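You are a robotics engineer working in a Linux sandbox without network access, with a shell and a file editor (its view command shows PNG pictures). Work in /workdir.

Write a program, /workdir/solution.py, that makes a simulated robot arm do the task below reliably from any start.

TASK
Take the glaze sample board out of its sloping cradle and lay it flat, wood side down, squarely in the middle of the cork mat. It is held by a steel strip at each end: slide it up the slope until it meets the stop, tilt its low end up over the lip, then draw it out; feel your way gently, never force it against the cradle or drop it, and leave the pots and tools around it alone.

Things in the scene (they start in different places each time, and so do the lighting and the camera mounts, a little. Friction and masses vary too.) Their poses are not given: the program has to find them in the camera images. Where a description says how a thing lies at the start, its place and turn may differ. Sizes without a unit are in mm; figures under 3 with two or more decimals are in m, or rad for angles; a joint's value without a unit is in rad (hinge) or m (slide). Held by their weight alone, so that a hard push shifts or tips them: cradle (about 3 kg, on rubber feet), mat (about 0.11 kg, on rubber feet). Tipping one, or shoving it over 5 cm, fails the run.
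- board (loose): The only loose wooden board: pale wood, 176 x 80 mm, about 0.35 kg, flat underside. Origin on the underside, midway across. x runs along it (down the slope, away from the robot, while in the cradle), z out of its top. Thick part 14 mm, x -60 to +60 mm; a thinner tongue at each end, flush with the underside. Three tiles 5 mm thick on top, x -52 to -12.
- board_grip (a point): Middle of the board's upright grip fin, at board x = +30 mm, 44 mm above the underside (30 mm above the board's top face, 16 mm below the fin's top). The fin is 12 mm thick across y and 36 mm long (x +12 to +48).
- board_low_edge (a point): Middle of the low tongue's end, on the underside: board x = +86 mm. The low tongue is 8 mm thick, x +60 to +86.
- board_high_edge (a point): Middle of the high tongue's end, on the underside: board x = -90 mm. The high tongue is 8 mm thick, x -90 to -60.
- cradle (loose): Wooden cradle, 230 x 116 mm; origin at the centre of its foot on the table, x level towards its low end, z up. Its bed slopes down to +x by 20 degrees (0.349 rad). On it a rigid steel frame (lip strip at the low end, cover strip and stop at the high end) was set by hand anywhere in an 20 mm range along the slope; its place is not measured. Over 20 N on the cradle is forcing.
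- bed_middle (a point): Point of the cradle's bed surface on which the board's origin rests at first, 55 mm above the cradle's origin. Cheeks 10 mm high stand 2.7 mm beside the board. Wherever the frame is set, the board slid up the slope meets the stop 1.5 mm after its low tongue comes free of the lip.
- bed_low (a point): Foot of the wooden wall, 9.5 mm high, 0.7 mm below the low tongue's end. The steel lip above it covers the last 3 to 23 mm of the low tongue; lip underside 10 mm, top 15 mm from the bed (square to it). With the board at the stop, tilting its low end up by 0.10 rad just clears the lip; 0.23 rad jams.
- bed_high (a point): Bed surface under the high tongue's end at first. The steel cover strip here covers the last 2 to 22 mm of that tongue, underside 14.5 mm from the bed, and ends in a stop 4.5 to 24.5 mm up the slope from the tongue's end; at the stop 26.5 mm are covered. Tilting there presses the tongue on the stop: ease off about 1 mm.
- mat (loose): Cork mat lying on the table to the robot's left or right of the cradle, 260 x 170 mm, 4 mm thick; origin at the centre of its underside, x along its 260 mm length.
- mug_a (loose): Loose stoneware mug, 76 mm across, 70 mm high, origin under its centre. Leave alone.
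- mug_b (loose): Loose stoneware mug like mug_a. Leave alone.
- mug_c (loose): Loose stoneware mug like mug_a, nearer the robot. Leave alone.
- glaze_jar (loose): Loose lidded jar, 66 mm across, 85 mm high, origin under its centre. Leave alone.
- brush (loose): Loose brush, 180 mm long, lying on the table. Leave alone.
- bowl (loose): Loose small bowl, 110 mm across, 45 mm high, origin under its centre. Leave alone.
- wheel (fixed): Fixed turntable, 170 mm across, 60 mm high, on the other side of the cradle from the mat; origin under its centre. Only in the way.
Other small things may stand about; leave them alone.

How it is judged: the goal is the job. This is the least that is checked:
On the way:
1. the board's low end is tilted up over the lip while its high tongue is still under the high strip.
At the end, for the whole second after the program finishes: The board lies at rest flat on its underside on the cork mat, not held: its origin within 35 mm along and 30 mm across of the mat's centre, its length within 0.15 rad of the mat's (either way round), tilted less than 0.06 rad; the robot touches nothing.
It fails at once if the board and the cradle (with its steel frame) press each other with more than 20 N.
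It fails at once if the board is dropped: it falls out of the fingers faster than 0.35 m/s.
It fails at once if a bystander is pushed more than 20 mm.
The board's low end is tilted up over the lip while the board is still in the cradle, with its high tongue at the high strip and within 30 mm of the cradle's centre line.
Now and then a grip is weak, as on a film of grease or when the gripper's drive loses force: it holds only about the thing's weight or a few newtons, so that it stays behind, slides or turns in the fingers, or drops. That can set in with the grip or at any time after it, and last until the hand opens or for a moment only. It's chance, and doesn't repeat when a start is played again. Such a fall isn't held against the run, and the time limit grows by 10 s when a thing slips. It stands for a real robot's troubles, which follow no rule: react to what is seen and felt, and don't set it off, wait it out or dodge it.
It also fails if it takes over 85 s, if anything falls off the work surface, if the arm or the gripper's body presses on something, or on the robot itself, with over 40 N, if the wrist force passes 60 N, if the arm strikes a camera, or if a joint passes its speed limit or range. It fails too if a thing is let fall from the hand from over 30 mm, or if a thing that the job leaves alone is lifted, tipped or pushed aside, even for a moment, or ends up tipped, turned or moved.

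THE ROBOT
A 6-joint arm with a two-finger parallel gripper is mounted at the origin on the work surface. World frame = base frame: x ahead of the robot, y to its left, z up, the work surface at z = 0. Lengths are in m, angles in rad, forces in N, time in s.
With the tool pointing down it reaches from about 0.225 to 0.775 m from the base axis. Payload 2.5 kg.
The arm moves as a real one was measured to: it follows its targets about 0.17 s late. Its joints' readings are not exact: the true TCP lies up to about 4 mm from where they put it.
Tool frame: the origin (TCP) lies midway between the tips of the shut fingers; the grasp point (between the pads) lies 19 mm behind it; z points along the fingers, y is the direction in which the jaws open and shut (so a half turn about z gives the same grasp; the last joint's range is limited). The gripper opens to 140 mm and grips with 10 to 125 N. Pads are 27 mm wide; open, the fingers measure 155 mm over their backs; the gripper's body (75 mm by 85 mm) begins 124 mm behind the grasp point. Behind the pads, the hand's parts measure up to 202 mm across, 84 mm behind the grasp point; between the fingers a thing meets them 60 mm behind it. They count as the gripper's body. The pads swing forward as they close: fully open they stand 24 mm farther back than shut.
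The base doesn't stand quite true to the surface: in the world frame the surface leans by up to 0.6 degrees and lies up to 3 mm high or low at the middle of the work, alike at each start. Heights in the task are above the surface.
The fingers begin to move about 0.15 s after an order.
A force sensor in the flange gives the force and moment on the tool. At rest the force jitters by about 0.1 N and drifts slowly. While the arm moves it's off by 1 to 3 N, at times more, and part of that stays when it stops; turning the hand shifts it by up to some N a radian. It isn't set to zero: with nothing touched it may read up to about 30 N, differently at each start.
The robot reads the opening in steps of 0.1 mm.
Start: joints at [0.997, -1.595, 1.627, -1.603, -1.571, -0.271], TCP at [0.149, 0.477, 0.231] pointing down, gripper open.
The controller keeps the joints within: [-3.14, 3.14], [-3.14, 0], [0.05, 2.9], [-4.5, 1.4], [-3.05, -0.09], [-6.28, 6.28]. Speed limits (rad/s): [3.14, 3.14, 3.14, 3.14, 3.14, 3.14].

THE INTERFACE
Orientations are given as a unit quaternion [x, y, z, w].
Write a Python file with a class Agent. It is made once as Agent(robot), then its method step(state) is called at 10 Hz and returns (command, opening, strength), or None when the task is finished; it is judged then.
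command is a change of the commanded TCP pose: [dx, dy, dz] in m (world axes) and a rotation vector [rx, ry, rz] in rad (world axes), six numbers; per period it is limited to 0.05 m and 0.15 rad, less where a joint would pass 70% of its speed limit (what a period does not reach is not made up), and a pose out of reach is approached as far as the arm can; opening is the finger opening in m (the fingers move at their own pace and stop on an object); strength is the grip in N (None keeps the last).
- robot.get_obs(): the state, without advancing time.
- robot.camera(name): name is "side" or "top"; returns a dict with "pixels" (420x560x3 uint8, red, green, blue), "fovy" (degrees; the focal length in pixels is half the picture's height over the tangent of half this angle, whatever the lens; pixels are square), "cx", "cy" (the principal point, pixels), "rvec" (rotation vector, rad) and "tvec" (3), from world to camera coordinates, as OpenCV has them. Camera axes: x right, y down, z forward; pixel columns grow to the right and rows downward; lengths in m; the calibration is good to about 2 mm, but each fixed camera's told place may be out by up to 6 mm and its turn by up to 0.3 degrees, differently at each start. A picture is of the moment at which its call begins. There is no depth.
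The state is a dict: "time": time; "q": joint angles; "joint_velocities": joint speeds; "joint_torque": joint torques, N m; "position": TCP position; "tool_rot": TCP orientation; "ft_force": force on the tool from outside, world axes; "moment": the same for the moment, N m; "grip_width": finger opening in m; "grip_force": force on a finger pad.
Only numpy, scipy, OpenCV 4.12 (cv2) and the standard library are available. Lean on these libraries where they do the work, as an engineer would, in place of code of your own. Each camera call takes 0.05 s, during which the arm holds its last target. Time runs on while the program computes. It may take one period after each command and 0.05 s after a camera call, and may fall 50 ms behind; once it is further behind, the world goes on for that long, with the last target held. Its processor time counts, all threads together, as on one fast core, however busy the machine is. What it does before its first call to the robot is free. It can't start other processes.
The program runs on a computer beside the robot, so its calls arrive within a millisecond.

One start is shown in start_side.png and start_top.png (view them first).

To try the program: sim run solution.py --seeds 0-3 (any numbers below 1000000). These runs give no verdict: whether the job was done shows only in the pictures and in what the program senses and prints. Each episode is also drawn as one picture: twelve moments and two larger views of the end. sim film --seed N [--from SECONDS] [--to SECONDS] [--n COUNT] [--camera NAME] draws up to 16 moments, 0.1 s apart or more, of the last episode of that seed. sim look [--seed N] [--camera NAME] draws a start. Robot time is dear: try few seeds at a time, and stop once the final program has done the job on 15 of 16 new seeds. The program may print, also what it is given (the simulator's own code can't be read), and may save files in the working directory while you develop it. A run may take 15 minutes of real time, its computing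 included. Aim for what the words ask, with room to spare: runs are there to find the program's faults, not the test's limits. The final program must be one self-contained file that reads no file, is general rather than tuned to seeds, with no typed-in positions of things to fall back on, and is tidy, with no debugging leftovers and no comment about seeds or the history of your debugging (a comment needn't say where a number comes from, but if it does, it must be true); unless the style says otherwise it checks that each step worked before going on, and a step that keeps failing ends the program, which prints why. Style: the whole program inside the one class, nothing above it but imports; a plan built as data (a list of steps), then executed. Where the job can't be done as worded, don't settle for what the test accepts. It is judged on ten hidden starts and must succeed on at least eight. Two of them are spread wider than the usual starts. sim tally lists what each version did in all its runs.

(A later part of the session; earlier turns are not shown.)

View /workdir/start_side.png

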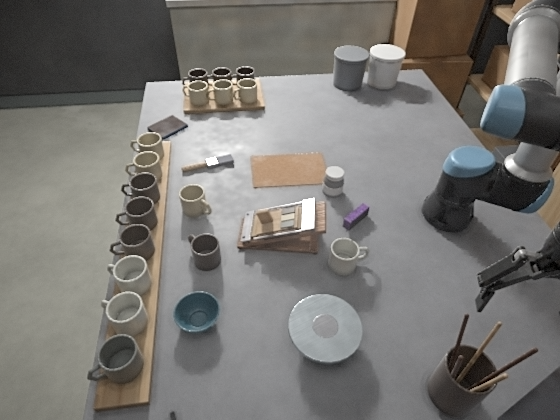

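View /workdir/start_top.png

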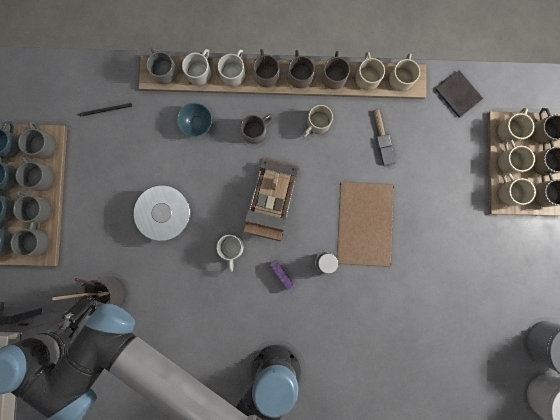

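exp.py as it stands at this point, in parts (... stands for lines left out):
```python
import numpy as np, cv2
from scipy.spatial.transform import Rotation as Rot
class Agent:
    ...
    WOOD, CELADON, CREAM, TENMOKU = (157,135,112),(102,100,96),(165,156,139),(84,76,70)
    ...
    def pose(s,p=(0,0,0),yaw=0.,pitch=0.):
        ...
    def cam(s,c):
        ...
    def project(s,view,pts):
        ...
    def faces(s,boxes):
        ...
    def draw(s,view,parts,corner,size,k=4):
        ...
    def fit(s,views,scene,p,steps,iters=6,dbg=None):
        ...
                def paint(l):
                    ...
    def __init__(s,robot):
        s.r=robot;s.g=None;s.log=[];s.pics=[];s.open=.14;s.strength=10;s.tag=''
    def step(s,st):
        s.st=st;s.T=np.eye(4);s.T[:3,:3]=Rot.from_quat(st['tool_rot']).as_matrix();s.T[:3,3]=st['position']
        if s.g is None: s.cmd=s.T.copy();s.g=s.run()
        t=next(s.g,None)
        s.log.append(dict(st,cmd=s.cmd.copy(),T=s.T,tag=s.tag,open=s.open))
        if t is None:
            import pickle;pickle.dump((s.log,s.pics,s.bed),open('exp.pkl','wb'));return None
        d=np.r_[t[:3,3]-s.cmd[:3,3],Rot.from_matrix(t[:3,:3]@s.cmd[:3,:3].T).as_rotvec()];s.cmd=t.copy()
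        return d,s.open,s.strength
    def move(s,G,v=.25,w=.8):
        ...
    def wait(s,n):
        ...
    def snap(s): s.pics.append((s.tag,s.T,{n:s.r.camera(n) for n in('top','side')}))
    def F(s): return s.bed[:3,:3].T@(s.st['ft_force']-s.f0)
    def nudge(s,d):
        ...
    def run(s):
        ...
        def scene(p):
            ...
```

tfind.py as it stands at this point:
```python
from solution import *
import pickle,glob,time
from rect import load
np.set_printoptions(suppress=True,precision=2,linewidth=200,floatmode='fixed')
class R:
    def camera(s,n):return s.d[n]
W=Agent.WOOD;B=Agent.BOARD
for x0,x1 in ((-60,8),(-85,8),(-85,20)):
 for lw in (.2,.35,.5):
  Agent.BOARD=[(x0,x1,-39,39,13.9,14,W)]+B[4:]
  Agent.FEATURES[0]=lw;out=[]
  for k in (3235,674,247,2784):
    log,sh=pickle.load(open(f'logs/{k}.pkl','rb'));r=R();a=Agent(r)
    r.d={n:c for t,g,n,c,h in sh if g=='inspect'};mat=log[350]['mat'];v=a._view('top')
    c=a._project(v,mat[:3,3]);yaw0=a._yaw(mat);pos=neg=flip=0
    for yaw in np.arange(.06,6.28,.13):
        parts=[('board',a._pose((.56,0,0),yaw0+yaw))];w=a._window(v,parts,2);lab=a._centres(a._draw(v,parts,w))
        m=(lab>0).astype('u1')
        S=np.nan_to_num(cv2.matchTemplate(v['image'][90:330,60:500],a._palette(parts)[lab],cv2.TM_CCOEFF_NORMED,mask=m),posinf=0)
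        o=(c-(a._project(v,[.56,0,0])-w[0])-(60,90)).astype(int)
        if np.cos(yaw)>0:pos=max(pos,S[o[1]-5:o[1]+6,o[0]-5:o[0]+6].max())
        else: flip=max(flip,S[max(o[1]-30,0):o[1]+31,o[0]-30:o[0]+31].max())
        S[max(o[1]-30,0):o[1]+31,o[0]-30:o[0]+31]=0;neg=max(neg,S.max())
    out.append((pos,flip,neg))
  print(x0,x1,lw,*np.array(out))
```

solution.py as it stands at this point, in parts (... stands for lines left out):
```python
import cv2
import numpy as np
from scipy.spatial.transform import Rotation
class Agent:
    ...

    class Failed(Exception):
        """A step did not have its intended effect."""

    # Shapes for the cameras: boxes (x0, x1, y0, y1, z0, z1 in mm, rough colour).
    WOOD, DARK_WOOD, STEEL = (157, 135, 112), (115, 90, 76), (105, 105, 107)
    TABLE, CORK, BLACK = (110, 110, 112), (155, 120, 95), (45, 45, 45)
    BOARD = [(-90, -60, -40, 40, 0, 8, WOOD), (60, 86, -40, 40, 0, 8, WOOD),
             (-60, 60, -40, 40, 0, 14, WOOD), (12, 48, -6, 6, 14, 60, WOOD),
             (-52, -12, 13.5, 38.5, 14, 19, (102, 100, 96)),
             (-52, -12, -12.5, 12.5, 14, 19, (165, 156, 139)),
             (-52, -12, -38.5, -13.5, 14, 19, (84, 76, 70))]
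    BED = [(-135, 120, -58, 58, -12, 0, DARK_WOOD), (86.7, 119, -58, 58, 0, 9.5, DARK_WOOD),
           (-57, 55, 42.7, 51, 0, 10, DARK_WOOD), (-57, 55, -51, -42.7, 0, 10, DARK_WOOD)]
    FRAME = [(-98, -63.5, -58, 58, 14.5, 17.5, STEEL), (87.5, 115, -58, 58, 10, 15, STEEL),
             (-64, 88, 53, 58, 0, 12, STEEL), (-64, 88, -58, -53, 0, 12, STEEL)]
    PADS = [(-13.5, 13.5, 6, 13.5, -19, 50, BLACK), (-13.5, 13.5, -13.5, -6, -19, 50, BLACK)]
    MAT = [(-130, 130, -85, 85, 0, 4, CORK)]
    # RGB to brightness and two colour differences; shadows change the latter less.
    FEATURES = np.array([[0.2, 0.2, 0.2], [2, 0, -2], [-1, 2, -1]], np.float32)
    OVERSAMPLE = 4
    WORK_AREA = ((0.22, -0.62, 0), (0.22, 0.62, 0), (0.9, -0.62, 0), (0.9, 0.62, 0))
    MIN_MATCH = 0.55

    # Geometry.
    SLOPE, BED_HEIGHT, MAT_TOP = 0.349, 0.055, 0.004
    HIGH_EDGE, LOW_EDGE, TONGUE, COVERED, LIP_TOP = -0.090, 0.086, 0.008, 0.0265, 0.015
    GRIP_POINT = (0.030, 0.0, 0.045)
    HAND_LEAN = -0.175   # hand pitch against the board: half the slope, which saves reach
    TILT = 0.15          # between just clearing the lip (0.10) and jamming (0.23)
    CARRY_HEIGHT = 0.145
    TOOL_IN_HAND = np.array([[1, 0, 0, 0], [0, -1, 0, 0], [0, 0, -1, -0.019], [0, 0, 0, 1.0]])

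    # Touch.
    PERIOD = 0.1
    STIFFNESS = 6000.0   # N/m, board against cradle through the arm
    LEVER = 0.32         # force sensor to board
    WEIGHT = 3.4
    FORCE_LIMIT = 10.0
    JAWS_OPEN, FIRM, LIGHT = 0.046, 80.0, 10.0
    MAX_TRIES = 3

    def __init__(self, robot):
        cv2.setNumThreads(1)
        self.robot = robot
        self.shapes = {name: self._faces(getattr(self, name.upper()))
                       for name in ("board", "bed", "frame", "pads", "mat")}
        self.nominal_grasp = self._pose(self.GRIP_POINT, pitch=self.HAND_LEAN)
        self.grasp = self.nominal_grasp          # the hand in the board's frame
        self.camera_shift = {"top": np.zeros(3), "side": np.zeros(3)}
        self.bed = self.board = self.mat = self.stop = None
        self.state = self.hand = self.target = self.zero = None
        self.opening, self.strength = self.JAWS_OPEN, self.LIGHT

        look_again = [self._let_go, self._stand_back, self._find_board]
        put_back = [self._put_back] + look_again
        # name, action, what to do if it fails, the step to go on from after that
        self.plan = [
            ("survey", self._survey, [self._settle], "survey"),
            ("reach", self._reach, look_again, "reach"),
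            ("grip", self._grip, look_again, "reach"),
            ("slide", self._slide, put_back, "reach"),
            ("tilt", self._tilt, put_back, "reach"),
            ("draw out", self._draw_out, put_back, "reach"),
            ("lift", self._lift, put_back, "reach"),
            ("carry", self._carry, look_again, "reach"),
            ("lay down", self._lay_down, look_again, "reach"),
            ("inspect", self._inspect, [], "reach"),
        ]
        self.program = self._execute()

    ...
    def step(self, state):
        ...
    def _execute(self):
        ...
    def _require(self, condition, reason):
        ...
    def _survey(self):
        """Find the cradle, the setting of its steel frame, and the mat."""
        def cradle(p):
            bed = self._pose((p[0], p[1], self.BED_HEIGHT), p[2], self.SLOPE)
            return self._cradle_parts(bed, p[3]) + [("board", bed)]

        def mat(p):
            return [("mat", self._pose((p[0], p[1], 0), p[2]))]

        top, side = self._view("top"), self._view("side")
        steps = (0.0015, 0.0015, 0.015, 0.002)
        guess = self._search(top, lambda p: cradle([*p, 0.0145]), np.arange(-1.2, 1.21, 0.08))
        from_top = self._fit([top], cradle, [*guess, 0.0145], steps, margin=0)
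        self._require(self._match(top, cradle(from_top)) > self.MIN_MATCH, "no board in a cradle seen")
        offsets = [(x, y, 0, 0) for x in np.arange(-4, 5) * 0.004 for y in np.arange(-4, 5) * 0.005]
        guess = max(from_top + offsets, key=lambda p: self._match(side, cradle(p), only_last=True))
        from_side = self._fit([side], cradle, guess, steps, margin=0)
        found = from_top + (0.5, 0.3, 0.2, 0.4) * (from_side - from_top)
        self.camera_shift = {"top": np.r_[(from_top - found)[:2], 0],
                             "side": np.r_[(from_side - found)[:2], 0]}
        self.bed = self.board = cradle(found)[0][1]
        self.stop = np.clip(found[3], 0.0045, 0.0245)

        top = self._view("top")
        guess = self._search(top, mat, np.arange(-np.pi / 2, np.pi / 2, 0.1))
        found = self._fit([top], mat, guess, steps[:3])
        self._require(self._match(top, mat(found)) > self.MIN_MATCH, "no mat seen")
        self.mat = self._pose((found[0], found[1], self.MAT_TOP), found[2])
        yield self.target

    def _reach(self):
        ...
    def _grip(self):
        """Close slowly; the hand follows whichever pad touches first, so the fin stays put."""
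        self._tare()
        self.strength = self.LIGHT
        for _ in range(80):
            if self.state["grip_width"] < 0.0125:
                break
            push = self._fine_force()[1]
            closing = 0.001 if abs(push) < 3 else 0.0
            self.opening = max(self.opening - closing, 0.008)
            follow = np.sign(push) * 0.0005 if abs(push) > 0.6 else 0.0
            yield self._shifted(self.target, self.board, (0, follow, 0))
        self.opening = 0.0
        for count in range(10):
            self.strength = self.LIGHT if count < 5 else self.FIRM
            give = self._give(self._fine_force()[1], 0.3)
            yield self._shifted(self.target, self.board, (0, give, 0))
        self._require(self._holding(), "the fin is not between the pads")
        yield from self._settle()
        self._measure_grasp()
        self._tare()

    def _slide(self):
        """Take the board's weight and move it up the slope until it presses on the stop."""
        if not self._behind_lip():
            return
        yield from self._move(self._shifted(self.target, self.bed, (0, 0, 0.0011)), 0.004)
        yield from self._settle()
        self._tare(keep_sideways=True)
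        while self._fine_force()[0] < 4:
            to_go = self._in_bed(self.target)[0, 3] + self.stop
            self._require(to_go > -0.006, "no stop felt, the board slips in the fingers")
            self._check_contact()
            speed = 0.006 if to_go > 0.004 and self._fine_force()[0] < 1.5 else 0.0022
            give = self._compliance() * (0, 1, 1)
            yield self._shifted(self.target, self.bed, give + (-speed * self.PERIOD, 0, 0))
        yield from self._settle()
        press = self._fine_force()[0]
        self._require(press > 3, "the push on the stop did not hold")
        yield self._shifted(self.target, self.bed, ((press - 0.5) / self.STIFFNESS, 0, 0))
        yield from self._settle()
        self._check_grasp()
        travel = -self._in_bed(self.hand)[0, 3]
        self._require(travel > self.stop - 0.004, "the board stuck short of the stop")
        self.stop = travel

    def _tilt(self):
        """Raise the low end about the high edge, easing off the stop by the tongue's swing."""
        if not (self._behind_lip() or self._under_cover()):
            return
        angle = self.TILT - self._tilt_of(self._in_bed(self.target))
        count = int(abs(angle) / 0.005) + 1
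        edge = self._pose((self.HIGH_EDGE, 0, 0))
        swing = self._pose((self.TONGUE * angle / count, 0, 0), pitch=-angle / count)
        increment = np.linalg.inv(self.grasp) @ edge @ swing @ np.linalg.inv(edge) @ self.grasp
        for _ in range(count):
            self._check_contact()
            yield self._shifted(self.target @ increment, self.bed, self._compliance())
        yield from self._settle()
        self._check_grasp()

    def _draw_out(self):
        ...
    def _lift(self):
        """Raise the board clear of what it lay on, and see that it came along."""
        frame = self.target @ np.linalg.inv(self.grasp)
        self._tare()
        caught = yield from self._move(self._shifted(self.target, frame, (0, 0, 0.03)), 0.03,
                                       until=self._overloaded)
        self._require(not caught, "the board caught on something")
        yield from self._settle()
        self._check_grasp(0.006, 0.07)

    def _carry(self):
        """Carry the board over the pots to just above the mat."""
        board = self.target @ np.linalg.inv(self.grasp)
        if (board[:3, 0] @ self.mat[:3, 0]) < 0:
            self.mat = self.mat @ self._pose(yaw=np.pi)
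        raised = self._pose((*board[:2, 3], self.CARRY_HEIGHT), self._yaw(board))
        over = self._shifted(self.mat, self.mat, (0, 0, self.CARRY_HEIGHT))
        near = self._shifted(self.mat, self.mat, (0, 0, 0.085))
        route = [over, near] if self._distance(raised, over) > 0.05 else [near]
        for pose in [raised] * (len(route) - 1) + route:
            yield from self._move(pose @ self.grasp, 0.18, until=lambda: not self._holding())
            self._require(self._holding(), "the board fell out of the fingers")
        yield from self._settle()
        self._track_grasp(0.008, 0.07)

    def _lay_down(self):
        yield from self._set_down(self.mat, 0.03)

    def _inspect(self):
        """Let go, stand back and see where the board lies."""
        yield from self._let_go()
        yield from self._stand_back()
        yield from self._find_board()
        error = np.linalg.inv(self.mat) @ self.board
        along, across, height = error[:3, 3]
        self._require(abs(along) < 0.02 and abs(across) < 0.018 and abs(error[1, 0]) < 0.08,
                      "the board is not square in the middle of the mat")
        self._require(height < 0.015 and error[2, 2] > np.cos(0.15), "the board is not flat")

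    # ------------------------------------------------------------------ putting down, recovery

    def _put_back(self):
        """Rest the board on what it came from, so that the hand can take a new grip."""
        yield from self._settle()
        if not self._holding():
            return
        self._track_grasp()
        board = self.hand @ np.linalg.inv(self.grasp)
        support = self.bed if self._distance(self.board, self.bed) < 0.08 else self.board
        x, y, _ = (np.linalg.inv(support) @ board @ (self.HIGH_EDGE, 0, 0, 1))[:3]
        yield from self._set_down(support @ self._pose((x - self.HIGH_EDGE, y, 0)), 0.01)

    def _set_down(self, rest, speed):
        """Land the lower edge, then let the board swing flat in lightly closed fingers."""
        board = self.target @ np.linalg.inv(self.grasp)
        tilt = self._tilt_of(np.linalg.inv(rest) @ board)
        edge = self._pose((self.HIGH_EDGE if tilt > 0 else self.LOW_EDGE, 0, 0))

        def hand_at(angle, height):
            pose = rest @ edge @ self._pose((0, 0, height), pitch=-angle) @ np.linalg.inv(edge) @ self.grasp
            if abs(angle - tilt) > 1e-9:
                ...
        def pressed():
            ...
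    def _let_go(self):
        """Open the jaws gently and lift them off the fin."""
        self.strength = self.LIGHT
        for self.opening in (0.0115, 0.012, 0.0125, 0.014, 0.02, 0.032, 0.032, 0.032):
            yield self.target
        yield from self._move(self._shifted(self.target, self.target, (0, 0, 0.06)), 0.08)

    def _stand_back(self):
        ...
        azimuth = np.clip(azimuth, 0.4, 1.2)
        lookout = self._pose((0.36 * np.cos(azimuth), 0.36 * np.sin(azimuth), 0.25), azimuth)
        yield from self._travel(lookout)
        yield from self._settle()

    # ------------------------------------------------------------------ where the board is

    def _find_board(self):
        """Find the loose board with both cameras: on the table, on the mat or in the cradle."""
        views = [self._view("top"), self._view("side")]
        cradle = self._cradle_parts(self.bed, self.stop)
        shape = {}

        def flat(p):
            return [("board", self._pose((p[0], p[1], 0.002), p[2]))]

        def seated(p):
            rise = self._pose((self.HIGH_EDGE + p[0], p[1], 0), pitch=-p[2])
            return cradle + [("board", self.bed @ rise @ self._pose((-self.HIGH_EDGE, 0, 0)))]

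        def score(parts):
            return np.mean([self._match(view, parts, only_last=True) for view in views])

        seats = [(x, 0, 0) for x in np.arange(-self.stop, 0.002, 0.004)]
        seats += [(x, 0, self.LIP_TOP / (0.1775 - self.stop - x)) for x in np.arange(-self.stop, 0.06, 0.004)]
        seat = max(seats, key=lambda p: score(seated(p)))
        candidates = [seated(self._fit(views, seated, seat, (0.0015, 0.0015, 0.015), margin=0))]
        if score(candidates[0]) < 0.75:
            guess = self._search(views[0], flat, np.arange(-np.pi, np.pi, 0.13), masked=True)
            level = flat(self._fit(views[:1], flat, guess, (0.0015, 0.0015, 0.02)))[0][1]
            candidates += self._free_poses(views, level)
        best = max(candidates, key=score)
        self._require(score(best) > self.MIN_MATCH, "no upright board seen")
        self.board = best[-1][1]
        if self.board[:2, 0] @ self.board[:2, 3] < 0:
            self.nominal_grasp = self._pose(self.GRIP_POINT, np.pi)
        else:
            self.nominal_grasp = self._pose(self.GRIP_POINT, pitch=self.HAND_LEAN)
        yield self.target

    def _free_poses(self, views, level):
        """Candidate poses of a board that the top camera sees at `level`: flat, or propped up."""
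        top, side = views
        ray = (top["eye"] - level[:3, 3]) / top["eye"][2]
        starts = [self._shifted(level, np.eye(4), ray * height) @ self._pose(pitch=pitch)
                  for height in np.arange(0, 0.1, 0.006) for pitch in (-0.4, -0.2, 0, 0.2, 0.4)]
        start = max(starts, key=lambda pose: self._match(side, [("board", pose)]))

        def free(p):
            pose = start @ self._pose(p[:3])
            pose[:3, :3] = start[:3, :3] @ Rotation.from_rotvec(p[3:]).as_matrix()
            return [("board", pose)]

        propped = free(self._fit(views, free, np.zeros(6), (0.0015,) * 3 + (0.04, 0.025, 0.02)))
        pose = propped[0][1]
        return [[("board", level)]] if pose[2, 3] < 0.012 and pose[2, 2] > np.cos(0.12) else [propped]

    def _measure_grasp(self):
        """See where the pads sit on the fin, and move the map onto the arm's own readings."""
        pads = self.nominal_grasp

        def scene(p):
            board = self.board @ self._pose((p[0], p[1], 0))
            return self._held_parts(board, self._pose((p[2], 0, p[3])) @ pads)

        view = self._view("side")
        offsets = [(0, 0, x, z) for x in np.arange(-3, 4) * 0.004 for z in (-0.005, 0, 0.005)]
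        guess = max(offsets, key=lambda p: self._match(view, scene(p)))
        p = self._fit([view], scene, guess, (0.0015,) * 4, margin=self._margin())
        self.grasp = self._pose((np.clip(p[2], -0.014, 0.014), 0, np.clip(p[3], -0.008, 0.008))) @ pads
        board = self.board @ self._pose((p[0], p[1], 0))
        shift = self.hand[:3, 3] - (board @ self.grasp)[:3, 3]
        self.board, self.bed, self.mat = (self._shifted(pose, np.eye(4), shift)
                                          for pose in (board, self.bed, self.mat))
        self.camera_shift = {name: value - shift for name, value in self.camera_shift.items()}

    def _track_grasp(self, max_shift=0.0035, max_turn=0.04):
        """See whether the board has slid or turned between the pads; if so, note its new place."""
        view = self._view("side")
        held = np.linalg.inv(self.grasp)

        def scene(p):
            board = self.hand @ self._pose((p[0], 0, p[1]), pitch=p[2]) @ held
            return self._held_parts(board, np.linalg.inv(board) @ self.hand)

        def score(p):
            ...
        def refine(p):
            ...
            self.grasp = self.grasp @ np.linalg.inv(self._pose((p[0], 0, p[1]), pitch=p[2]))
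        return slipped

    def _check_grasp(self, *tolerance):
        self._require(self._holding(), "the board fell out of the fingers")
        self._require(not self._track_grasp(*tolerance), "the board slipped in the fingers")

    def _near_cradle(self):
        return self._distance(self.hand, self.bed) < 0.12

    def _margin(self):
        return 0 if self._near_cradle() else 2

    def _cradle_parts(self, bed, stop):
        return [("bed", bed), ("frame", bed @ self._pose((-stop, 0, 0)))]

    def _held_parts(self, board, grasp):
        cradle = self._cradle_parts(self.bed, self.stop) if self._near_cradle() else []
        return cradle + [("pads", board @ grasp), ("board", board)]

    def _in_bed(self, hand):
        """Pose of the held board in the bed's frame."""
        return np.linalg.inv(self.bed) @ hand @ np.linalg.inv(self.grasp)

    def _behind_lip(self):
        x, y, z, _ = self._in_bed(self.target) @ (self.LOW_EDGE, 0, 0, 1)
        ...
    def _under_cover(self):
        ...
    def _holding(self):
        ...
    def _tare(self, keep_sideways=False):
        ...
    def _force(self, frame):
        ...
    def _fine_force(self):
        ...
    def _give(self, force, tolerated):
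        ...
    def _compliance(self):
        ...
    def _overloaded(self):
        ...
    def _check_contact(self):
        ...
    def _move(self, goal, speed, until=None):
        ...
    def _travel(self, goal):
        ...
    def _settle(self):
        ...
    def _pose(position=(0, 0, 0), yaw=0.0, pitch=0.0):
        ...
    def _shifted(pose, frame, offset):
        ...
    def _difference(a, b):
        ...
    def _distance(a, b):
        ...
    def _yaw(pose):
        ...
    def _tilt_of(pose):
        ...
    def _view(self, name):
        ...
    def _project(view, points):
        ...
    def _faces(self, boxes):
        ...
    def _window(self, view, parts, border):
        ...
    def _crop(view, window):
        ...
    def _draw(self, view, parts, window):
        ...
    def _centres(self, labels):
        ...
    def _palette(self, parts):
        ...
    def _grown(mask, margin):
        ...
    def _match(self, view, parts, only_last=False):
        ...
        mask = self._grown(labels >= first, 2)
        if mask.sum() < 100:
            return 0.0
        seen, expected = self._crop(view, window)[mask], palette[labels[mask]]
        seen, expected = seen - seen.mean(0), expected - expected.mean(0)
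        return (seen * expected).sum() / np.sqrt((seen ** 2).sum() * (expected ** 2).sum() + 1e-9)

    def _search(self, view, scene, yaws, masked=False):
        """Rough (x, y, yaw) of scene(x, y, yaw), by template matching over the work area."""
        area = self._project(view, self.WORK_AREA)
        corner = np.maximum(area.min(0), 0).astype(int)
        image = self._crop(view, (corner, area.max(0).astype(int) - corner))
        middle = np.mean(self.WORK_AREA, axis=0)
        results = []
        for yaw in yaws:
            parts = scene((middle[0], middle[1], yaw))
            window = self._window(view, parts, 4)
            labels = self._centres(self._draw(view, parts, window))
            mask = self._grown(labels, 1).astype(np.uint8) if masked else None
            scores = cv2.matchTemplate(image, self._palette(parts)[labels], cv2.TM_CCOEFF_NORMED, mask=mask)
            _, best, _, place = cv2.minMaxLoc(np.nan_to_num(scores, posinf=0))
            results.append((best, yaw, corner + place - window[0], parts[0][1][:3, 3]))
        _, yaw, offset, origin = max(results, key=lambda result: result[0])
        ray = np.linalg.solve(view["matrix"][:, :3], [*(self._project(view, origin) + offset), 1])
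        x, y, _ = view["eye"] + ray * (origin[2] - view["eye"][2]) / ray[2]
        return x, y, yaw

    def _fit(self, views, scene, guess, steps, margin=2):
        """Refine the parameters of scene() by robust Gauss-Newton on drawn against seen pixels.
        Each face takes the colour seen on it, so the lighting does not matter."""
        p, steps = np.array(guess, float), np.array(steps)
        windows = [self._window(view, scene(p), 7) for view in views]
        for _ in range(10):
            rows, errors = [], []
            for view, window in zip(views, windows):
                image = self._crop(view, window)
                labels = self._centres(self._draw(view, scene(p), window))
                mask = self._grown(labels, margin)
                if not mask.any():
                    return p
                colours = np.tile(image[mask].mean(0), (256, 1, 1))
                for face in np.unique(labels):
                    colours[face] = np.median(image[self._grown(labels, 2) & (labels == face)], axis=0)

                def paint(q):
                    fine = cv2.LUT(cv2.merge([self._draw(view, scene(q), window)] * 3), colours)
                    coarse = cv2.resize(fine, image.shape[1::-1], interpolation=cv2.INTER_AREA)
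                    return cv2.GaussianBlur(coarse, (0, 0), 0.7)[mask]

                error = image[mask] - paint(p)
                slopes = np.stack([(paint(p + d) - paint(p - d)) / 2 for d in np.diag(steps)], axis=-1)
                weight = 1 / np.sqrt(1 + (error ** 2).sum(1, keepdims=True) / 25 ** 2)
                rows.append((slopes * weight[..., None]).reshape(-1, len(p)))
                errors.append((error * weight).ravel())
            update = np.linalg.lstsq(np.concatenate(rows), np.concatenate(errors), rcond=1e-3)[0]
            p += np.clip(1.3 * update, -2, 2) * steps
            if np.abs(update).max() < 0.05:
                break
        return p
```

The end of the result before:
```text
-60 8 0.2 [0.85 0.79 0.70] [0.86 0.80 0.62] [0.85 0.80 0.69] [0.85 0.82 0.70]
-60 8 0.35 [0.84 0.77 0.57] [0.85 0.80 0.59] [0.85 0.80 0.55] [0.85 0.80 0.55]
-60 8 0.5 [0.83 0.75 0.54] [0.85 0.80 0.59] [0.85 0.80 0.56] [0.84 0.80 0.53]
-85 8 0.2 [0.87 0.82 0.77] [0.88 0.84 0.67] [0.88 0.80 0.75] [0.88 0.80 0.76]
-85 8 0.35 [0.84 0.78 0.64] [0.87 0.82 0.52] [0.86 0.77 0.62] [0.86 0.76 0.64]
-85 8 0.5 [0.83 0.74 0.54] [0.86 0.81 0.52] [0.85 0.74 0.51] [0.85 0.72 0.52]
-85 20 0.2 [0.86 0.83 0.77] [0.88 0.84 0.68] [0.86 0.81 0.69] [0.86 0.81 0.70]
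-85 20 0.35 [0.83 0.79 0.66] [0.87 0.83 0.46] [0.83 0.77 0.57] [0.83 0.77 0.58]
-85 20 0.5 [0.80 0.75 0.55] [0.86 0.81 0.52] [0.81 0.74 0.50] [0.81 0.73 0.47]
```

```bash
cd /workdir; python3 - <<'E'
import re
s=open('solution.py').read()
def rep(a,b):
    global s
    assert s.count(a)==1,a
    s=s.replace(a,b)
def meth(name,new):
    global s
    m=re.search(r'    def %s\(.*?(?=\n    (def |@|# ---))'%name,s,re.S);assert m,name
    s=s[:m.start()]+new.strip('\n')+'\n'+s[m.end():]
rep('''    BOARD = [(-90, -60, -40, 40, 0, 8, WOOD), (60, 86, -40, 40, 0, 8, WOOD),
             (-60, 60, -40, 40, 0, 14, WOOD), (12, 48, -6, 6, 14, 60, WOOD),
             (-52, -12, 13.5, 38.5, 14, 19, (102, 100, 96)),
             (-52, -12, -12.5, 12.5, 14, 19, (165, 156, 139)),
             (-52, -12, -38.5, -13.5, 14, 19, (84, 76, 70))]
''','''    TILES = [(-52, -12, 13.5, 38.5, 14, 19, (102, 100, 96)),
             (-52, -12, -12.5, 12.5, 14, 19, (165, 156, 139)),
             (-52, -12, -38.5, -13.5, 14, 19, (84, 76, 70))]
    BOARD = TILES + [(-90, -60, -40, 40, 0, 8, WOOD), (60, 86, -40, 40, 0, 8, WOOD),
                     (-60, 60, -40, 40, 0, 14, WOOD), (12, 48, -6, 6, 14, 60, WOOD)]
    MARKS = TILES + [(-85, 8, -39, 39, 13, 14, WOOD)]   # the board's most telling half
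''')
rep('"board", "bed", "frame", "pads", "mat")','"board", "marks", "bed", "frame", "pads", "mat")')
rep('''    MIN_MATCH = 0.55
''','''    FAVOUR_BRIGHTNESS, IGNORE_BRIGHTNESS = np.float32([2.5, 1, 1]), np.float32([0, 1, 1])
    MIN_MATCH = 0.62
''')
rep('''    WEIGHT = 3.4
''','')
rep('''    JAWS_OPEN, FIRM, LIGHT = 0.046, 80.0, 10.0
''','''    JAWS_OPEN, JAWS_LOOSE = 0.046, 0.0117   # loose: about 10 N on the fin, which can then swivel
    FIRM, LIGHT = 80.0, 10.0
''')
rep('''            ("slide", self._slide''','''            ("take weight", self._take_weight, put_back, "reach"),
            ("slide", self._slide''')
rep('''            ("carry", self._carry, look_again, "reach"),
            ("lay down", self._lay_down, look_again, "reach"),
''','''            ("carry", self._carry, look_again, "inspect"),
            ("lay down", self._lay_down, [], "carry"),
            ("let go", self._let_go, [], "let go"),
            ("stand back", self._stand_back, [], "stand back"),
            ("find board", self._find_board, [self._settle], "find board"),
''')
rep("self._match(side, cradle(p), only_last=True)","self._match(side, cradle(p))")
rep('''        guess = self._search(top, lambda p: cradle([*p, 0.0145]), np.arange(-1.2, 1.21, 0.08))
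''','''        guess = self._search(top, lambda p: cradle([*p, 0.0145]), np.arange(-1.2, 1.21, 0.08))
''')
rep('''    def _slide(self):
        """Take the board's weight and move it up the slope until it presses on the stop."""
        if not self._behind_lip():
            return
        yield from self._move(self._shifted(self.target, self.bed, (0, 0, 0.0011)), 0.004)
        yield from self._settle()
        self._tare(keep_sideways=True)
''','''    def _take_weight(self):
        """Ease the board just off its support, so that any later force is a new contact."""
        yield from self._move(self._shifted(self.target, self.board, (0, 0, 0.0011)), 0.004)
        yield from self._settle()
        self._check_contact()
        self._tare(keep_sideways=True)

    def _slide(self):
        """Move the board up the slope until it presses on the stop, then take the pressure off."""
        if not self._behind_lip():
            return
''')
meth('_carry','''
    def _carry(self):
        """Carry the board over the pots to a little above the mat, and see how it hangs."""
        self.opening, self.strength = 0.0, self.FIRM
        board = self._held_board()
        if board[:3, 0] @ self.mat[:3, 0] < 0:
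            self.mat = self.mat @ self._pose(yaw=np.pi)
        route = [self.mat @ self._pose((0, 0, self.HOVER_HEIGHT))]
        if np.linalg.norm((board - self.mat)[:2, 3]) > 0.05:
            route = [self._pose((*board[:2, 3], self.CARRY_HEIGHT), self._yaw(board)),
                     self.mat @ self._pose((0, 0, self.CARRY_HEIGHT))] + route
        for pose in route:
            hand = self._shifted(pose @ self.nominal_grasp, pose, self.grasp[:3, 3] - self.GRIP_POINT)
            yield from self._move(hand, 0.18, until=lambda: not self._holding())
            self._require(self._holding(), "the board fell out of the fingers")
        yield from self._settle()
        self._track_grasp(0.008, 0.07)
''')
rep("    CARRY_HEIGHT = 0.145\n","    CARRY_HEIGHT, HOVER_HEIGHT = 0.145, 0.095   # room for a board that swings down in the fingers\n")
meth('_lay_down','''
    def _lay_down(self):
        yield from self._set_down(self.mat, 0.08)
''')
rep('''        """Let go, stand back and see where the board lies."""
        yield from self._let_go()
        yield from self._stand_back()
        yield from self._find_board()
''','''        """Check the board's place on the mat."""
''')
rep('''"the board is not flat")
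''','''"the board is not flat")
        yield self.target
''')
rep("        frame = self.target @ np.linalg.inv(self.grasp)\n","        frame = self._held_board()\n")
meth('_put_back','''
    def _put_back(self):
        """Rest the board on what it came from, so that the hand can take a new grip."""
        yield self.hand
        for _ in range(6):
            yield self._shifted(self.target, self.bed, self._compliance())
        if not self._holding():
            return
        self._track_grasp(0, 0)
        support = self.bed if self._distance(self.board, self.bed) < 0.08 else self.board
        board = np.linalg.inv(support) @ self._held_board()
        if board[2, 3] > 0.003:
            x, y, _, _ = board @ (self.HIGH_EDGE, 0, 0, 1)
            yield from self._set_down(support @ self._pose((x - self.HIGH_EDGE, y, 0)), self.TILT)
''')
meth('_set_down','''
    def _set_down(self, rest, nearly_flat):
        """Land the board's lower edge as in the pose `rest`, then let the board swivel down in
        loosened fingers until it is borne. That is expected at a tilt below `nearly_flat`."""
        board = np.linalg.inv(rest) @ self._held_board()
        tilt = self._tilt_of(board)
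        edge = self._pose((self.HIGH_EDGE if tilt > 0 else self.LOW_EDGE, 0, 0))
        height = (board @ edge)[2, 3]

        def hand_at(angle, lift=0.0):
            return rest @ edge @ self._pose((0, 0, lift), pitch=-angle) @ np.linalg.inv(edge) @ self.grasp

        def load():
            return self._force(rest)[2]

        if height > 0.012:
            height = 0.009
            self._tare()
            blocked = yield from self._move(hand_at(tilt, height), 0.05, until=self._overloaded)
            yield from self._settle()
            self._require(not blocked, "the board did not come down freely")
        self._tare()
        while load() < 2 and height > (0 if abs(tilt) > 0.06 else -0.008):
            height -= self.CREEP
            yield self._shifted(self.target, rest, (0, 0, -self.CREEP))
        self._require(self._holding(), "the board fell out of the fingers")
        self.opening, self.strength = self.JAWS_LOOSE, self.LIGHT
        yield from self._settle()

        beyond = 0.0
        while load() < 5 and beyond < 0.015:
            if abs(tilt) > 0.01:
                turn = np.sign(tilt) * (0.02 if abs(tilt) > nearly_flat + 0.05 else self.CREEP / 0.12)
                shift = (hand_at(tilt - turn) - hand_at(tilt))[:3, 3]
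                tilt -= turn
            else:
                shift = -self.CREEP * rest[:3, 2]
                beyond += self.CREEP
            shift += rest[:3, 0] * self._give(self._force(rest)[0], 2.5)
            yield self._shifted(self.target, np.eye(4), shift)
        yield self._shifted(self.target, rest, (0, 0, self.CREEP))
        yield from self._settle()
        self._require(self._holding(), "the board fell out of the fingers")
        self._require(load() > 1.5 or beyond < 0.015, "nothing felt under the board")
        self._track_grasp(0, 0)
        tilt = self._tilt_of(np.linalg.inv(rest) @ self._held_board())
        self._require(abs(tilt) < nearly_flat, "the board did not come to lie flat")
''')
rep("    FORCE_LIMIT = 10.0\n","    FORCE_LIMIT = 10.0\n    CREEP = 0.00035      # m per period, when feeling for a support\n")
rep("(0.0115, 0.012, 0.0125, 0.014, 0.02, 0.032, 0.032, 0.032)","(0.0118, 0.012, 0.0122, 0.013, 0.02, 0.032, 0.032, 0.032)")
meth('_find_board','''
    def _find_board(self):
        """Find the loose board: where it was laid, else in the cradle, else anywhere."""
        views = [self._view("top"), self._view("side")]
        for hypothesis in (self._board_on_mat, self._board_in_cradle, self._board_anywhere):
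            pose = hypothesis(views)
            if self._marks_match(views, pose) > self.MIN_MATCH:
                break
        else:
            raise self.Failed("no upright board seen")
        self.board = pose
        if pose[:2, 0] @ pose[:2, 3] < 0:
            self.nominal_grasp = self._pose(self.GRIP_POINT, np.pi)
        else:
            self.nominal_grasp = self._pose(self.GRIP_POINT, pitch=self.HAND_LEAN)
        yield self.target

    def _marks_match(self, views, pose):
        """How well the tiles show at this pose, in the better view (the other may glare)."""
        return max(self._match(view, self._scenery(pose) + [("marks", pose)], self.FAVOUR_BRIGHTNESS, True)
                   for view in views)

    def _fit_planar(self, views, place, guesses):
        """Best pose of the board among place((x, y, yaw)), starting from the likeliest guess."""
        guess = max(guesses, key=lambda p: self._marks_match(views[:1], place(p)))
        scenery = self._scenery(place(guess))
        return place(self._fit(views, lambda p: scenery + [("board", place(p))], guess, (0.0015, 0.0015, 0.02)))

    def _board_on_mat(self, views):
        offsets = np.arange(-2, 3) * 0.005
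        return self._fit_planar(views[:1], lambda p: self.mat @ self._pose((p[0], p[1], 0), p[2]),
                                [(x, y, 0) for x in offsets for y in offsets])

    def _board_in_cradle(self, views):
        """The board lies on the bed, or with its high edge on the bed and its low end on the lip."""
        def on_bed(p):
            return self.bed @ self._pose((p[0], p[1], 0), p[2])

        def on_lip(p):
            span = self.LOW_EDGE - self.HIGH_EDGE + 0.0015 - self.stop - p[0]
            rise = self._pose((self.HIGH_EDGE, 0, 0), pitch=-np.arctan2(self.LIP_TOP, span))
            return on_bed(p) @ rise @ self._pose((-self.HIGH_EDGE, 0, 0))

        poses = [self._fit_planar(views, place, [(x, 0, 0) for x in np.arange(-self.stop, end, 0.003)])
                 for place, end in ((on_bed, 0.003), (on_lip, 0.07))]
        return max(poses, key=lambda pose: self._seen_from_side(views, pose))

    def _seen_from_side(self, views, pose):
        return self._match(views[1], self._scenery(pose) + [("board", pose)], self.IGNORE_BRIGHTNESS)
''')
meth('_free_poses','''
    def _board_anywhere(self, views):
        """Search the top picture for the tiles; the side picture tells the height and the lean."""
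        top, side = views
        x, y, yaw = self._search(top, lambda p: [("marks", self._pose((p[0], p[1], 0), p[2]))],
                                 np.arange(-np.pi, np.pi, 0.13), self.FAVOUR_BRIGHTNESS, True)
        found = self._pose((x, y, 0), yaw)
        turned = found @ self._pose((-0.064, 0, 0), np.pi)   # the tiles alone look much the same
        ray = (top["eye"] - found[:3, 3]) / top["eye"][2]

        def score(pose):
            return sum(self._match(view, self._scenery(pose) + [("board", pose)]) for view in views)

        def refine(level):
            starts = [self._shifted(level, np.eye(4), ray * height) @ self._pose(pitch=pitch)
                      for height in np.arange(0, 0.1, 0.008) for pitch in (-0.35, 0, 0.35)]
            start = max(starts, key=lambda pose: self._marks_match([side], pose))
            scenery = self._scenery(start)

            def place(p):
                pose = start @ self._pose(p[:3])
                pose[:3, :3] = start[:3, :3] @ Rotation.from_rotvec(p[3:]).as_matrix()
                return pose

            return place(self._fit(views, lambda p: scenery + [("board", place(p))], np.zeros(6),
                                   (0.0015,) * 3 + (0.04, 0.025, 0.02)))

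        pose = max(map(refine, (found, turned)), key=score)
        if pose[2, 3] > 0.015 or pose[2, 2] < np.cos(0.15):
            return pose
        x, y, _ = (np.linalg.inv(self.mat) @ pose)[:3, 3]
        height = self.mat[2, 3] - (0 if abs(x) < 0.13 and abs(y) < 0.085 else self.MAT_TOP)
        return self._fit_planar(views[:1], lambda p: self._pose((p[0], p[1], height), p[2]),
                                [(*pose[:2, 3], self._yaw(pose))])
''')
meth('_measure_grasp','''
    def _measure_grasp(self):
        """See where along the fin the pads sit, and move the map onto the arm's own readings."""
        view = self._view("side")
        scenery = self._scenery(self.board)

        def board_and_grasp(p):
            return self.board @ self._pose((p[0], p[1], 0)), self._pose((p[2], 0, 0)) @ self.nominal_grasp

        def scene(p):
            board, grasp = board_and_grasp(p)
            return scenery + [("pads", board @ grasp), ("board", board)]

        guess = max(((0, 0, x) for x in np.arange(-3, 4) * 0.004), key=lambda p: self._match(view, scene(p)))
        found = self._fit([view], scene, guess, (0.0015,) * 3)
        board, self.grasp = board_and_grasp(np.clip(found, -0.015, 0.015))
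        shift = (self.hand - board @ self.grasp)[:3, 3]
        self.board, self.bed, self.mat = (self._shifted(pose, np.eye(4), shift)
                                          for pose in (board, self.bed, self.mat))
        self.camera_shift = {name: value - shift for name, value in self.camera_shift.items()}
''')
meth('_track_grasp','''
    def _track_grasp(self, max_shift=0.004, max_turn=0.04):
        """See whether the board has slid or turned between the pads; if so, note its new place."""
        view = self._view("side")
        held = np.linalg.inv(self.grasp)
        fixed = self._scenery(self.hand) + [("pads", self.hand)]

        def slip(p):
            return self._pose((p[0], 0, p[1]), pitch=p[2])

        def scene(p):
            return fixed + [("board", self.hand @ slip(p) @ held)]

        def score(p):
            return self._match(view, scene(p), self.IGNORE_BRIGHTNESS)

        guess = max(((x, z, turn) for x in (-0.008, 0, 0.008) for z in (0, -0.008, -0.016, -0.024)
                     for turn in np.arange(-9, 10) * 0.1), key=score)
        p, other = (self._fit([view], scene, start, (0.0015, 0.0015, 0.02)) for start in ((0, 0, 0), guess))
        if score(other) > score(p) + 0.01:
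            p = other
        slipped = np.hypot(p[0], p[1]) > max_shift or abs(p[2]) > max_turn
        if slipped:
            self.grasp = self.grasp @ np.linalg.inv(slip(p))
        return slipped
''')
meth('_near_cradle','''
    def _scenery(self, pose):
        """The cradle or the mat, if near enough to be the background of something at this pose."""
        if self._distance(pose, self.bed) < 0.13:
            return self._cradle_parts(self.bed, self.stop)
        return [("mat", self.mat)] if self._distance(pose, self.mat) < 0.2 else []
''')
meth('_margin','XX');rep('XX\n\n','')
meth('_held_parts','''
    def _held_board(self):
        return self.target @ np.linalg.inv(self.grasp)
''')
rep("    MAT = [(-130, 130, -85, 85, 0, 4, CORK)]","    MAT = [(-130, 130, -85, 85, -4, 0, CORK)]")
rep('return [("mat", self._pose((p[0], p[1], 0), p[2]))]','return [("mat", self._pose((p[0], p[1], self.MAT_TOP), p[2]))]')
rep(', steps, margin=0)\n        self._require',', steps)\n        self._require');rep('guess, steps, margin=0)','guess, steps)')
rep("def _fit(self, views, scene, guess, steps, margin=2):","def _fit(self, views, scene, guess, steps):")
rep('''        windows = [self._window''','''        margin = 0 if scene(p)[0][0] == "bed" else 2   # the cradle's foot and shadow are not modelled
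        windows = [self._window''')
meth('_match','''
    def _match(self, view, parts, weights=1, last_only=False):
        """Correlation between the picture and the parts (or the last one) in their rough colours."""
        window = self._window(view, parts[-1:] if last_only else parts, 4)
        labels = self._centres(self._draw(view, parts, window))
        palette = self._palette(parts)
        mask = labels >= len(palette) - len(self.shapes[parts[-1][0]][2]) if last_only else self._grown(labels, 2)
        if mask.sum() < 100:
            return 0.0
        seen, expected = self._crop(view, window)[mask] * weights, palette[labels[mask]] * weights
        seen, expected = seen - seen.mean(0), expected - expected.mean(0)
        return (seen * expected).sum() / np.sqrt((seen ** 2).sum() * (expected ** 2).sum() + 1e-9)
''')
rep("def _search(self, view, scene, yaws, masked=False):","def _search(self, view, scene, yaws, weights=1, masked=False):")
rep("area.max(0).astype(int) - corner))","area.max(0).astype(int) - corner)) * weights")
rep('''            mask = self._grown(labels, 1).astype(np.uint8) if masked else None
            scores = cv2.matchTemplate(image, self._palette(parts)[labels], cv2.TM_CCOEFF_NORMED, mask=mask)
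''','''            template = self._palette(parts)[labels] * weights
            mask = np.minimum(labels, 1) if masked else None
            scores = cv2.matchTemplate(image, template, cv2.TM_CCOEFF_NORMED, mask=mask)
''')
rep("self._in_bed(self.hand)[0, 3]","self._in_bed()[0, 3]")
s=s.replace("self._in_bed(self.target)","self._in_bed()")
rep("def _in_bed(self, hand):","def _in_bed(self):");rep("np.linalg.inv(self.bed) @ hand @ np.linalg.inv(self.grasp)","np.linalg.inv(self.bed) @ self._held_board()")
open('solution.py','w').write(s)
w=open('wrap.txt').read()
w=w.replace("'m %.2f %.2f'%(s._match(v[0],sc(p)),s._match(v[0],sc(p),True))","'m %.2f'%(s._match(v[0],sc(p),s.IGNORE_BRIGHTNESS))")
w=w.replace("    def step(s,st):","""    def _find_board(s):
        yield from super()._find_board()
        v=[s._view('top'),s._view('side')]
        print('  found',np.round(s.board[:3,3]*1000),np.round(s.board[:3,0],2),['%.2f'%s._marks_match([x],s.board) for x in v])
    def step(s,st):""")
open('wrap.txt','w').write(w)
E
cat > toff.py <<'E'
from solution import *
import pickle,sys,time
np.set_printoptions(suppress=True,precision=1,linewidth=200,floatmode='fixed')
class R:
    def camera(s,n):return s.d[n]
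rng=np.random.default_rng(0)
for k in sys.argv[1:]:
    log,sh=pickle.load(open(f'logs/{k}.pkl','rb'));r=R();a=Agent(r)
    def at(tag,i=0):
        L=[x for x in sh if x[1]==tag];t=sorted({x[0] for x in L})[i];L=[x for x in L if x[0]==t]
        r.d={x[2]:x[3] for x in L};a.hand=a.target=L[0][4]
    at('survey');list(a._survey());v=[a._view('top'),a._view('side')]
    print(k,'marks in cradle',[round(float(a._marks_match([x],a.bed)),2) for x in v], [ (np.linalg.inv(a.bed)@h(v))[[0,1,2,2],[3,3,3,0]]*1000 for h in(a._board_in_cradle,a._board_anywhere)])
    at('grip');a._measure_grasp();G=a.grasp;print(' grasp',G[:3,3]*1000)
    for tag in('slide','tilt','draw out','lift','carry'):
        at(tag);o=[]
        for j in range(5):
            d=(0,0,0) if j==0 else (rng.uniform(-.008,.008),rng.uniform(-.02,0),rng.uniform(-.7,.1))
            a.grasp=G@a._pose((d[0],0,d[1]),pitch=d[2]);t=time.process_time();a._track_grasp(0,0);t=time.process_time()-t
            e=np.linalg.inv(a.grasp)@G;o.append(e[[0,2,2],[3,3,0]]*1000)
        print(' ',tag,*o,'%.2f'%t)
    at('inspect' if any(x[1]=='inspect' for x in sh) else 'find board');v=[a._view('top'),a._view('side')]
    for h in (a._board_on_mat,a._board_in_cradle,a._board_anywhere):
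        t=time.process_time();p=h(v);t=time.process_time()-t
        print('  ',h.__name__,(np.linalg.inv(a.mat)@p)[[0,1,2,1,0],[3,3,3,0,0]]*1000,[round(float(a._marks_match([x],p)),2) for x in v],'%.2f s'%t)
E
OMP_NUM_THREADS=1 python3 toff.py 3235 674 247 2784
```

```text
3235 marks in cradle [0.75, 0.75] [array([-0.2,  0.4, -0.0, -0.0]), array([  4.6,   2.9,   6.4, 219.4])]
 grasp [32.7  0.0 45.0]
  slide [ -0.2  -0.8 -18.0] [ -0.2  -0.8 -17.9] [ -0.0  -0.7 -15.0] [  0.7   2.0 -69.1] [ -0.0  -1.3 -26.9] 0.37
  tilt [ -0.5  -3.0 -17.8] [ -0.5  -3.0 -16.6] [ -0.6  -3.0 -15.3] [ -0.7  -3.0 -13.6] [ -0.7  -1.6 -11.2] 0.32
  draw out [-0.1 -1.7  2.0] [-0.1 -1.7  2.5] [-0.2 -1.5  2.5] [-0.3 -2.1 -0.8] [-0.1 -1.7  2.5] 0.29
  lift [-0.5  0.2 12.5] [-0.5  0.3 14.5] [-0.5  0.2 12.9] [-0.5  0.2 13.8] [-0.5  0.2 13.1] 0.32
  carry [0.9 0.5 8.5] [1.1 0.6 7.7] [1.1 0.5 6.0] [1.0 0.6 9.8] [1.1 0.6 8.3] 0.49
   _board_on_mat [  4.6  -0.5   0.0 -20.9 999.8] [0.85, 0.78] 0.03 s
   _board_in_cradle [ -25.4 -339.6   51.0   23.8  939.4] [-0.03, 0.22] 0.34 s
   _board_anywhere [  4.6  -0.5   0.0 -20.9 999.8] [0.84, 0.79] 2.62 s
674 marks in cradle [0.66, 0.75] [array([-0.3, -0.4,  0.0,  0.0]), array([  2.7,   0.5,   1.7, 110.8])]
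 grasp [29.8  0.0 45.0]
  slide [-0.1 -0.2 12.1] [-0.2 -0.2  9.9] [-0.1 -0.3  7.7] [-0.1 -0.2 11.9] [-0.0 -0.1 14.2] 0.34
  tilt [  0.0  -2.7 -13.0] [  0.1  -2.7 -14.1] [  0.0  -2.6 -12.8] [ -0.1  -2.7 -19.7] [  0.1  -2.7 -15.7] 0.32
  draw out [ 0.6 -2.2 -7.0] [ 0.6 -2.2 -7.9] [ 0.7 -2.3 -9.3] [ 0.7 -2.2 -8.1] [ 0.7 -2.3 -8.9] 0.28
  lift [ -0.2  -1.9 -14.9] [ -0.1  -1.9 -16.3] [ -0.2  -1.9 -15.6] [ -0.2  -1.8 -14.9] [ -0.2  -1.9 -15.9] 0.34
  carry [-0.2 -0.6  7.8] [-0.1 -0.6  7.0] [-0.2 -0.6  8.8] [-0.1 -0.6  6.7] [-0.1 -0.7  6.8] 0.37
   _board_on_mat [  -3.4    0.9    0.0    6.1 1000.0] [0.89, 0.83] 0.03 s
   _board_in_cradle [  34.7 -253.9   52.5  206.9  916.7] [-0.02, 0.17] 0.33 s
   _board_anywhere [  -3.4    0.9    0.0    5.2 1000.0] [0.89, 0.83] 2.54 s
247 marks in cradle [0.82, 0.78] [array([-0.0, -0.4,  0.0, -0.0]), array([-64.9,   0.3,   5.8, 176.1])]
 grasp [39.3  0.0 45.0]
  slide [-0.6 -1.1  4.1] [-0.7 -1.0  8.4] [-0.7 -1.0  7.7] [-0.6 -1.1  4.2] [-0.9 -0.8  9.2] 0.33
  tilt [-0.3 -1.6 14.6] [-0.2 -1.7 13.5] [-0.4 -0.6 15.3] [-0.3 -1.9 15.3] [-0.3 -1.7 15.4] 0.29
  draw out [ 0.6 -1.9  7.1] [ 0.8 -2.3  2.4] [ 0.7 -2.0  4.6] [ 0.7 -2.4  0.8] [  1.2  -1.1 -21.5] 0.30
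  lift [-0.1 -0.8  7.5] [-0.2 -0.6  9.3] [-0.1 -0.8  7.3] [-0.1 -0.8  7.4] [-0.1 -0.8  7.0] 0.34
  carry [-0.5 -1.0  5.6] [-0.5 -1.0  5.4] [-0.5 -1.0  4.3] [-0.5 -1.0  5.0] [-0.5 -1.0  4.2] 0.23
   _board_on_mat [  -3.5   -0.1    0.0   -4.2 1000.0] [0.86, 0.46] 0.04 s
   _board_in_cradle [-21.4 298.3  53.0 -20.3 939.5] [-0.08, 0.22] 0.30 s
   _board_anywhere [  -3.5   -0.1    0.0   -1.0 1000.0] [0.86, 0.46] 2.29 s
2784 marks in cradle [0.82, 0.8] [array([ 0.0, -0.3,  0.0, -0.0]), array([  5.0,   0.0,   2.6, 196.7])]
 grasp [32.2  0.0 45.0]
  slide [-0.9 -0.1  9.2] [-1.1  0.2 15.0] [-1.1  0.3 17.8] [-0.9  0.1  7.3] [-1.0  0.0 12.9] 0.31
  tilt [-1.2 -1.0 13.2] [ -0.3   2.7 -14.8] [-1.2 -1.1 11.6] [-1.3 -1.2 14.1] [-1.3 -1.2 13.0] 0.28
  draw out [-0.3 -0.7 11.8] [-0.3 -0.7 12.2] [-0.3 -0.5 13.4] [-0.3 -0.7 12.1] [-0.3 -0.7 12.2] 0.30
  lift [-0.8  0.2 14.6] [-0.9  0.4 19.5] [-1.0  0.4 19.4] [-0.9  1.1 20.4] [-1.0  0.6 20.9] 0.29
  carry [-2.6  3.7  4.5] [-2.7  3.7  4.6] [-2.7  3.7  4.5] [-2.6  3.7  4.1] [-2.6  3.7  4.2] 0.20
   _board_on_mat [  -0.2   -1.0    0.0   -5.8 1000.0] [0.89, 0.4] 0.04 s
   _board_in_cradle [ 18.8 293.9  54.4   9.6 939.7] [-0.16, 0.3] 0.30 s
   _board_anywhere [  -0.3   -1.1    0.0   -7.9 1000.0] [0.89, 0.39] 2.51 s
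```

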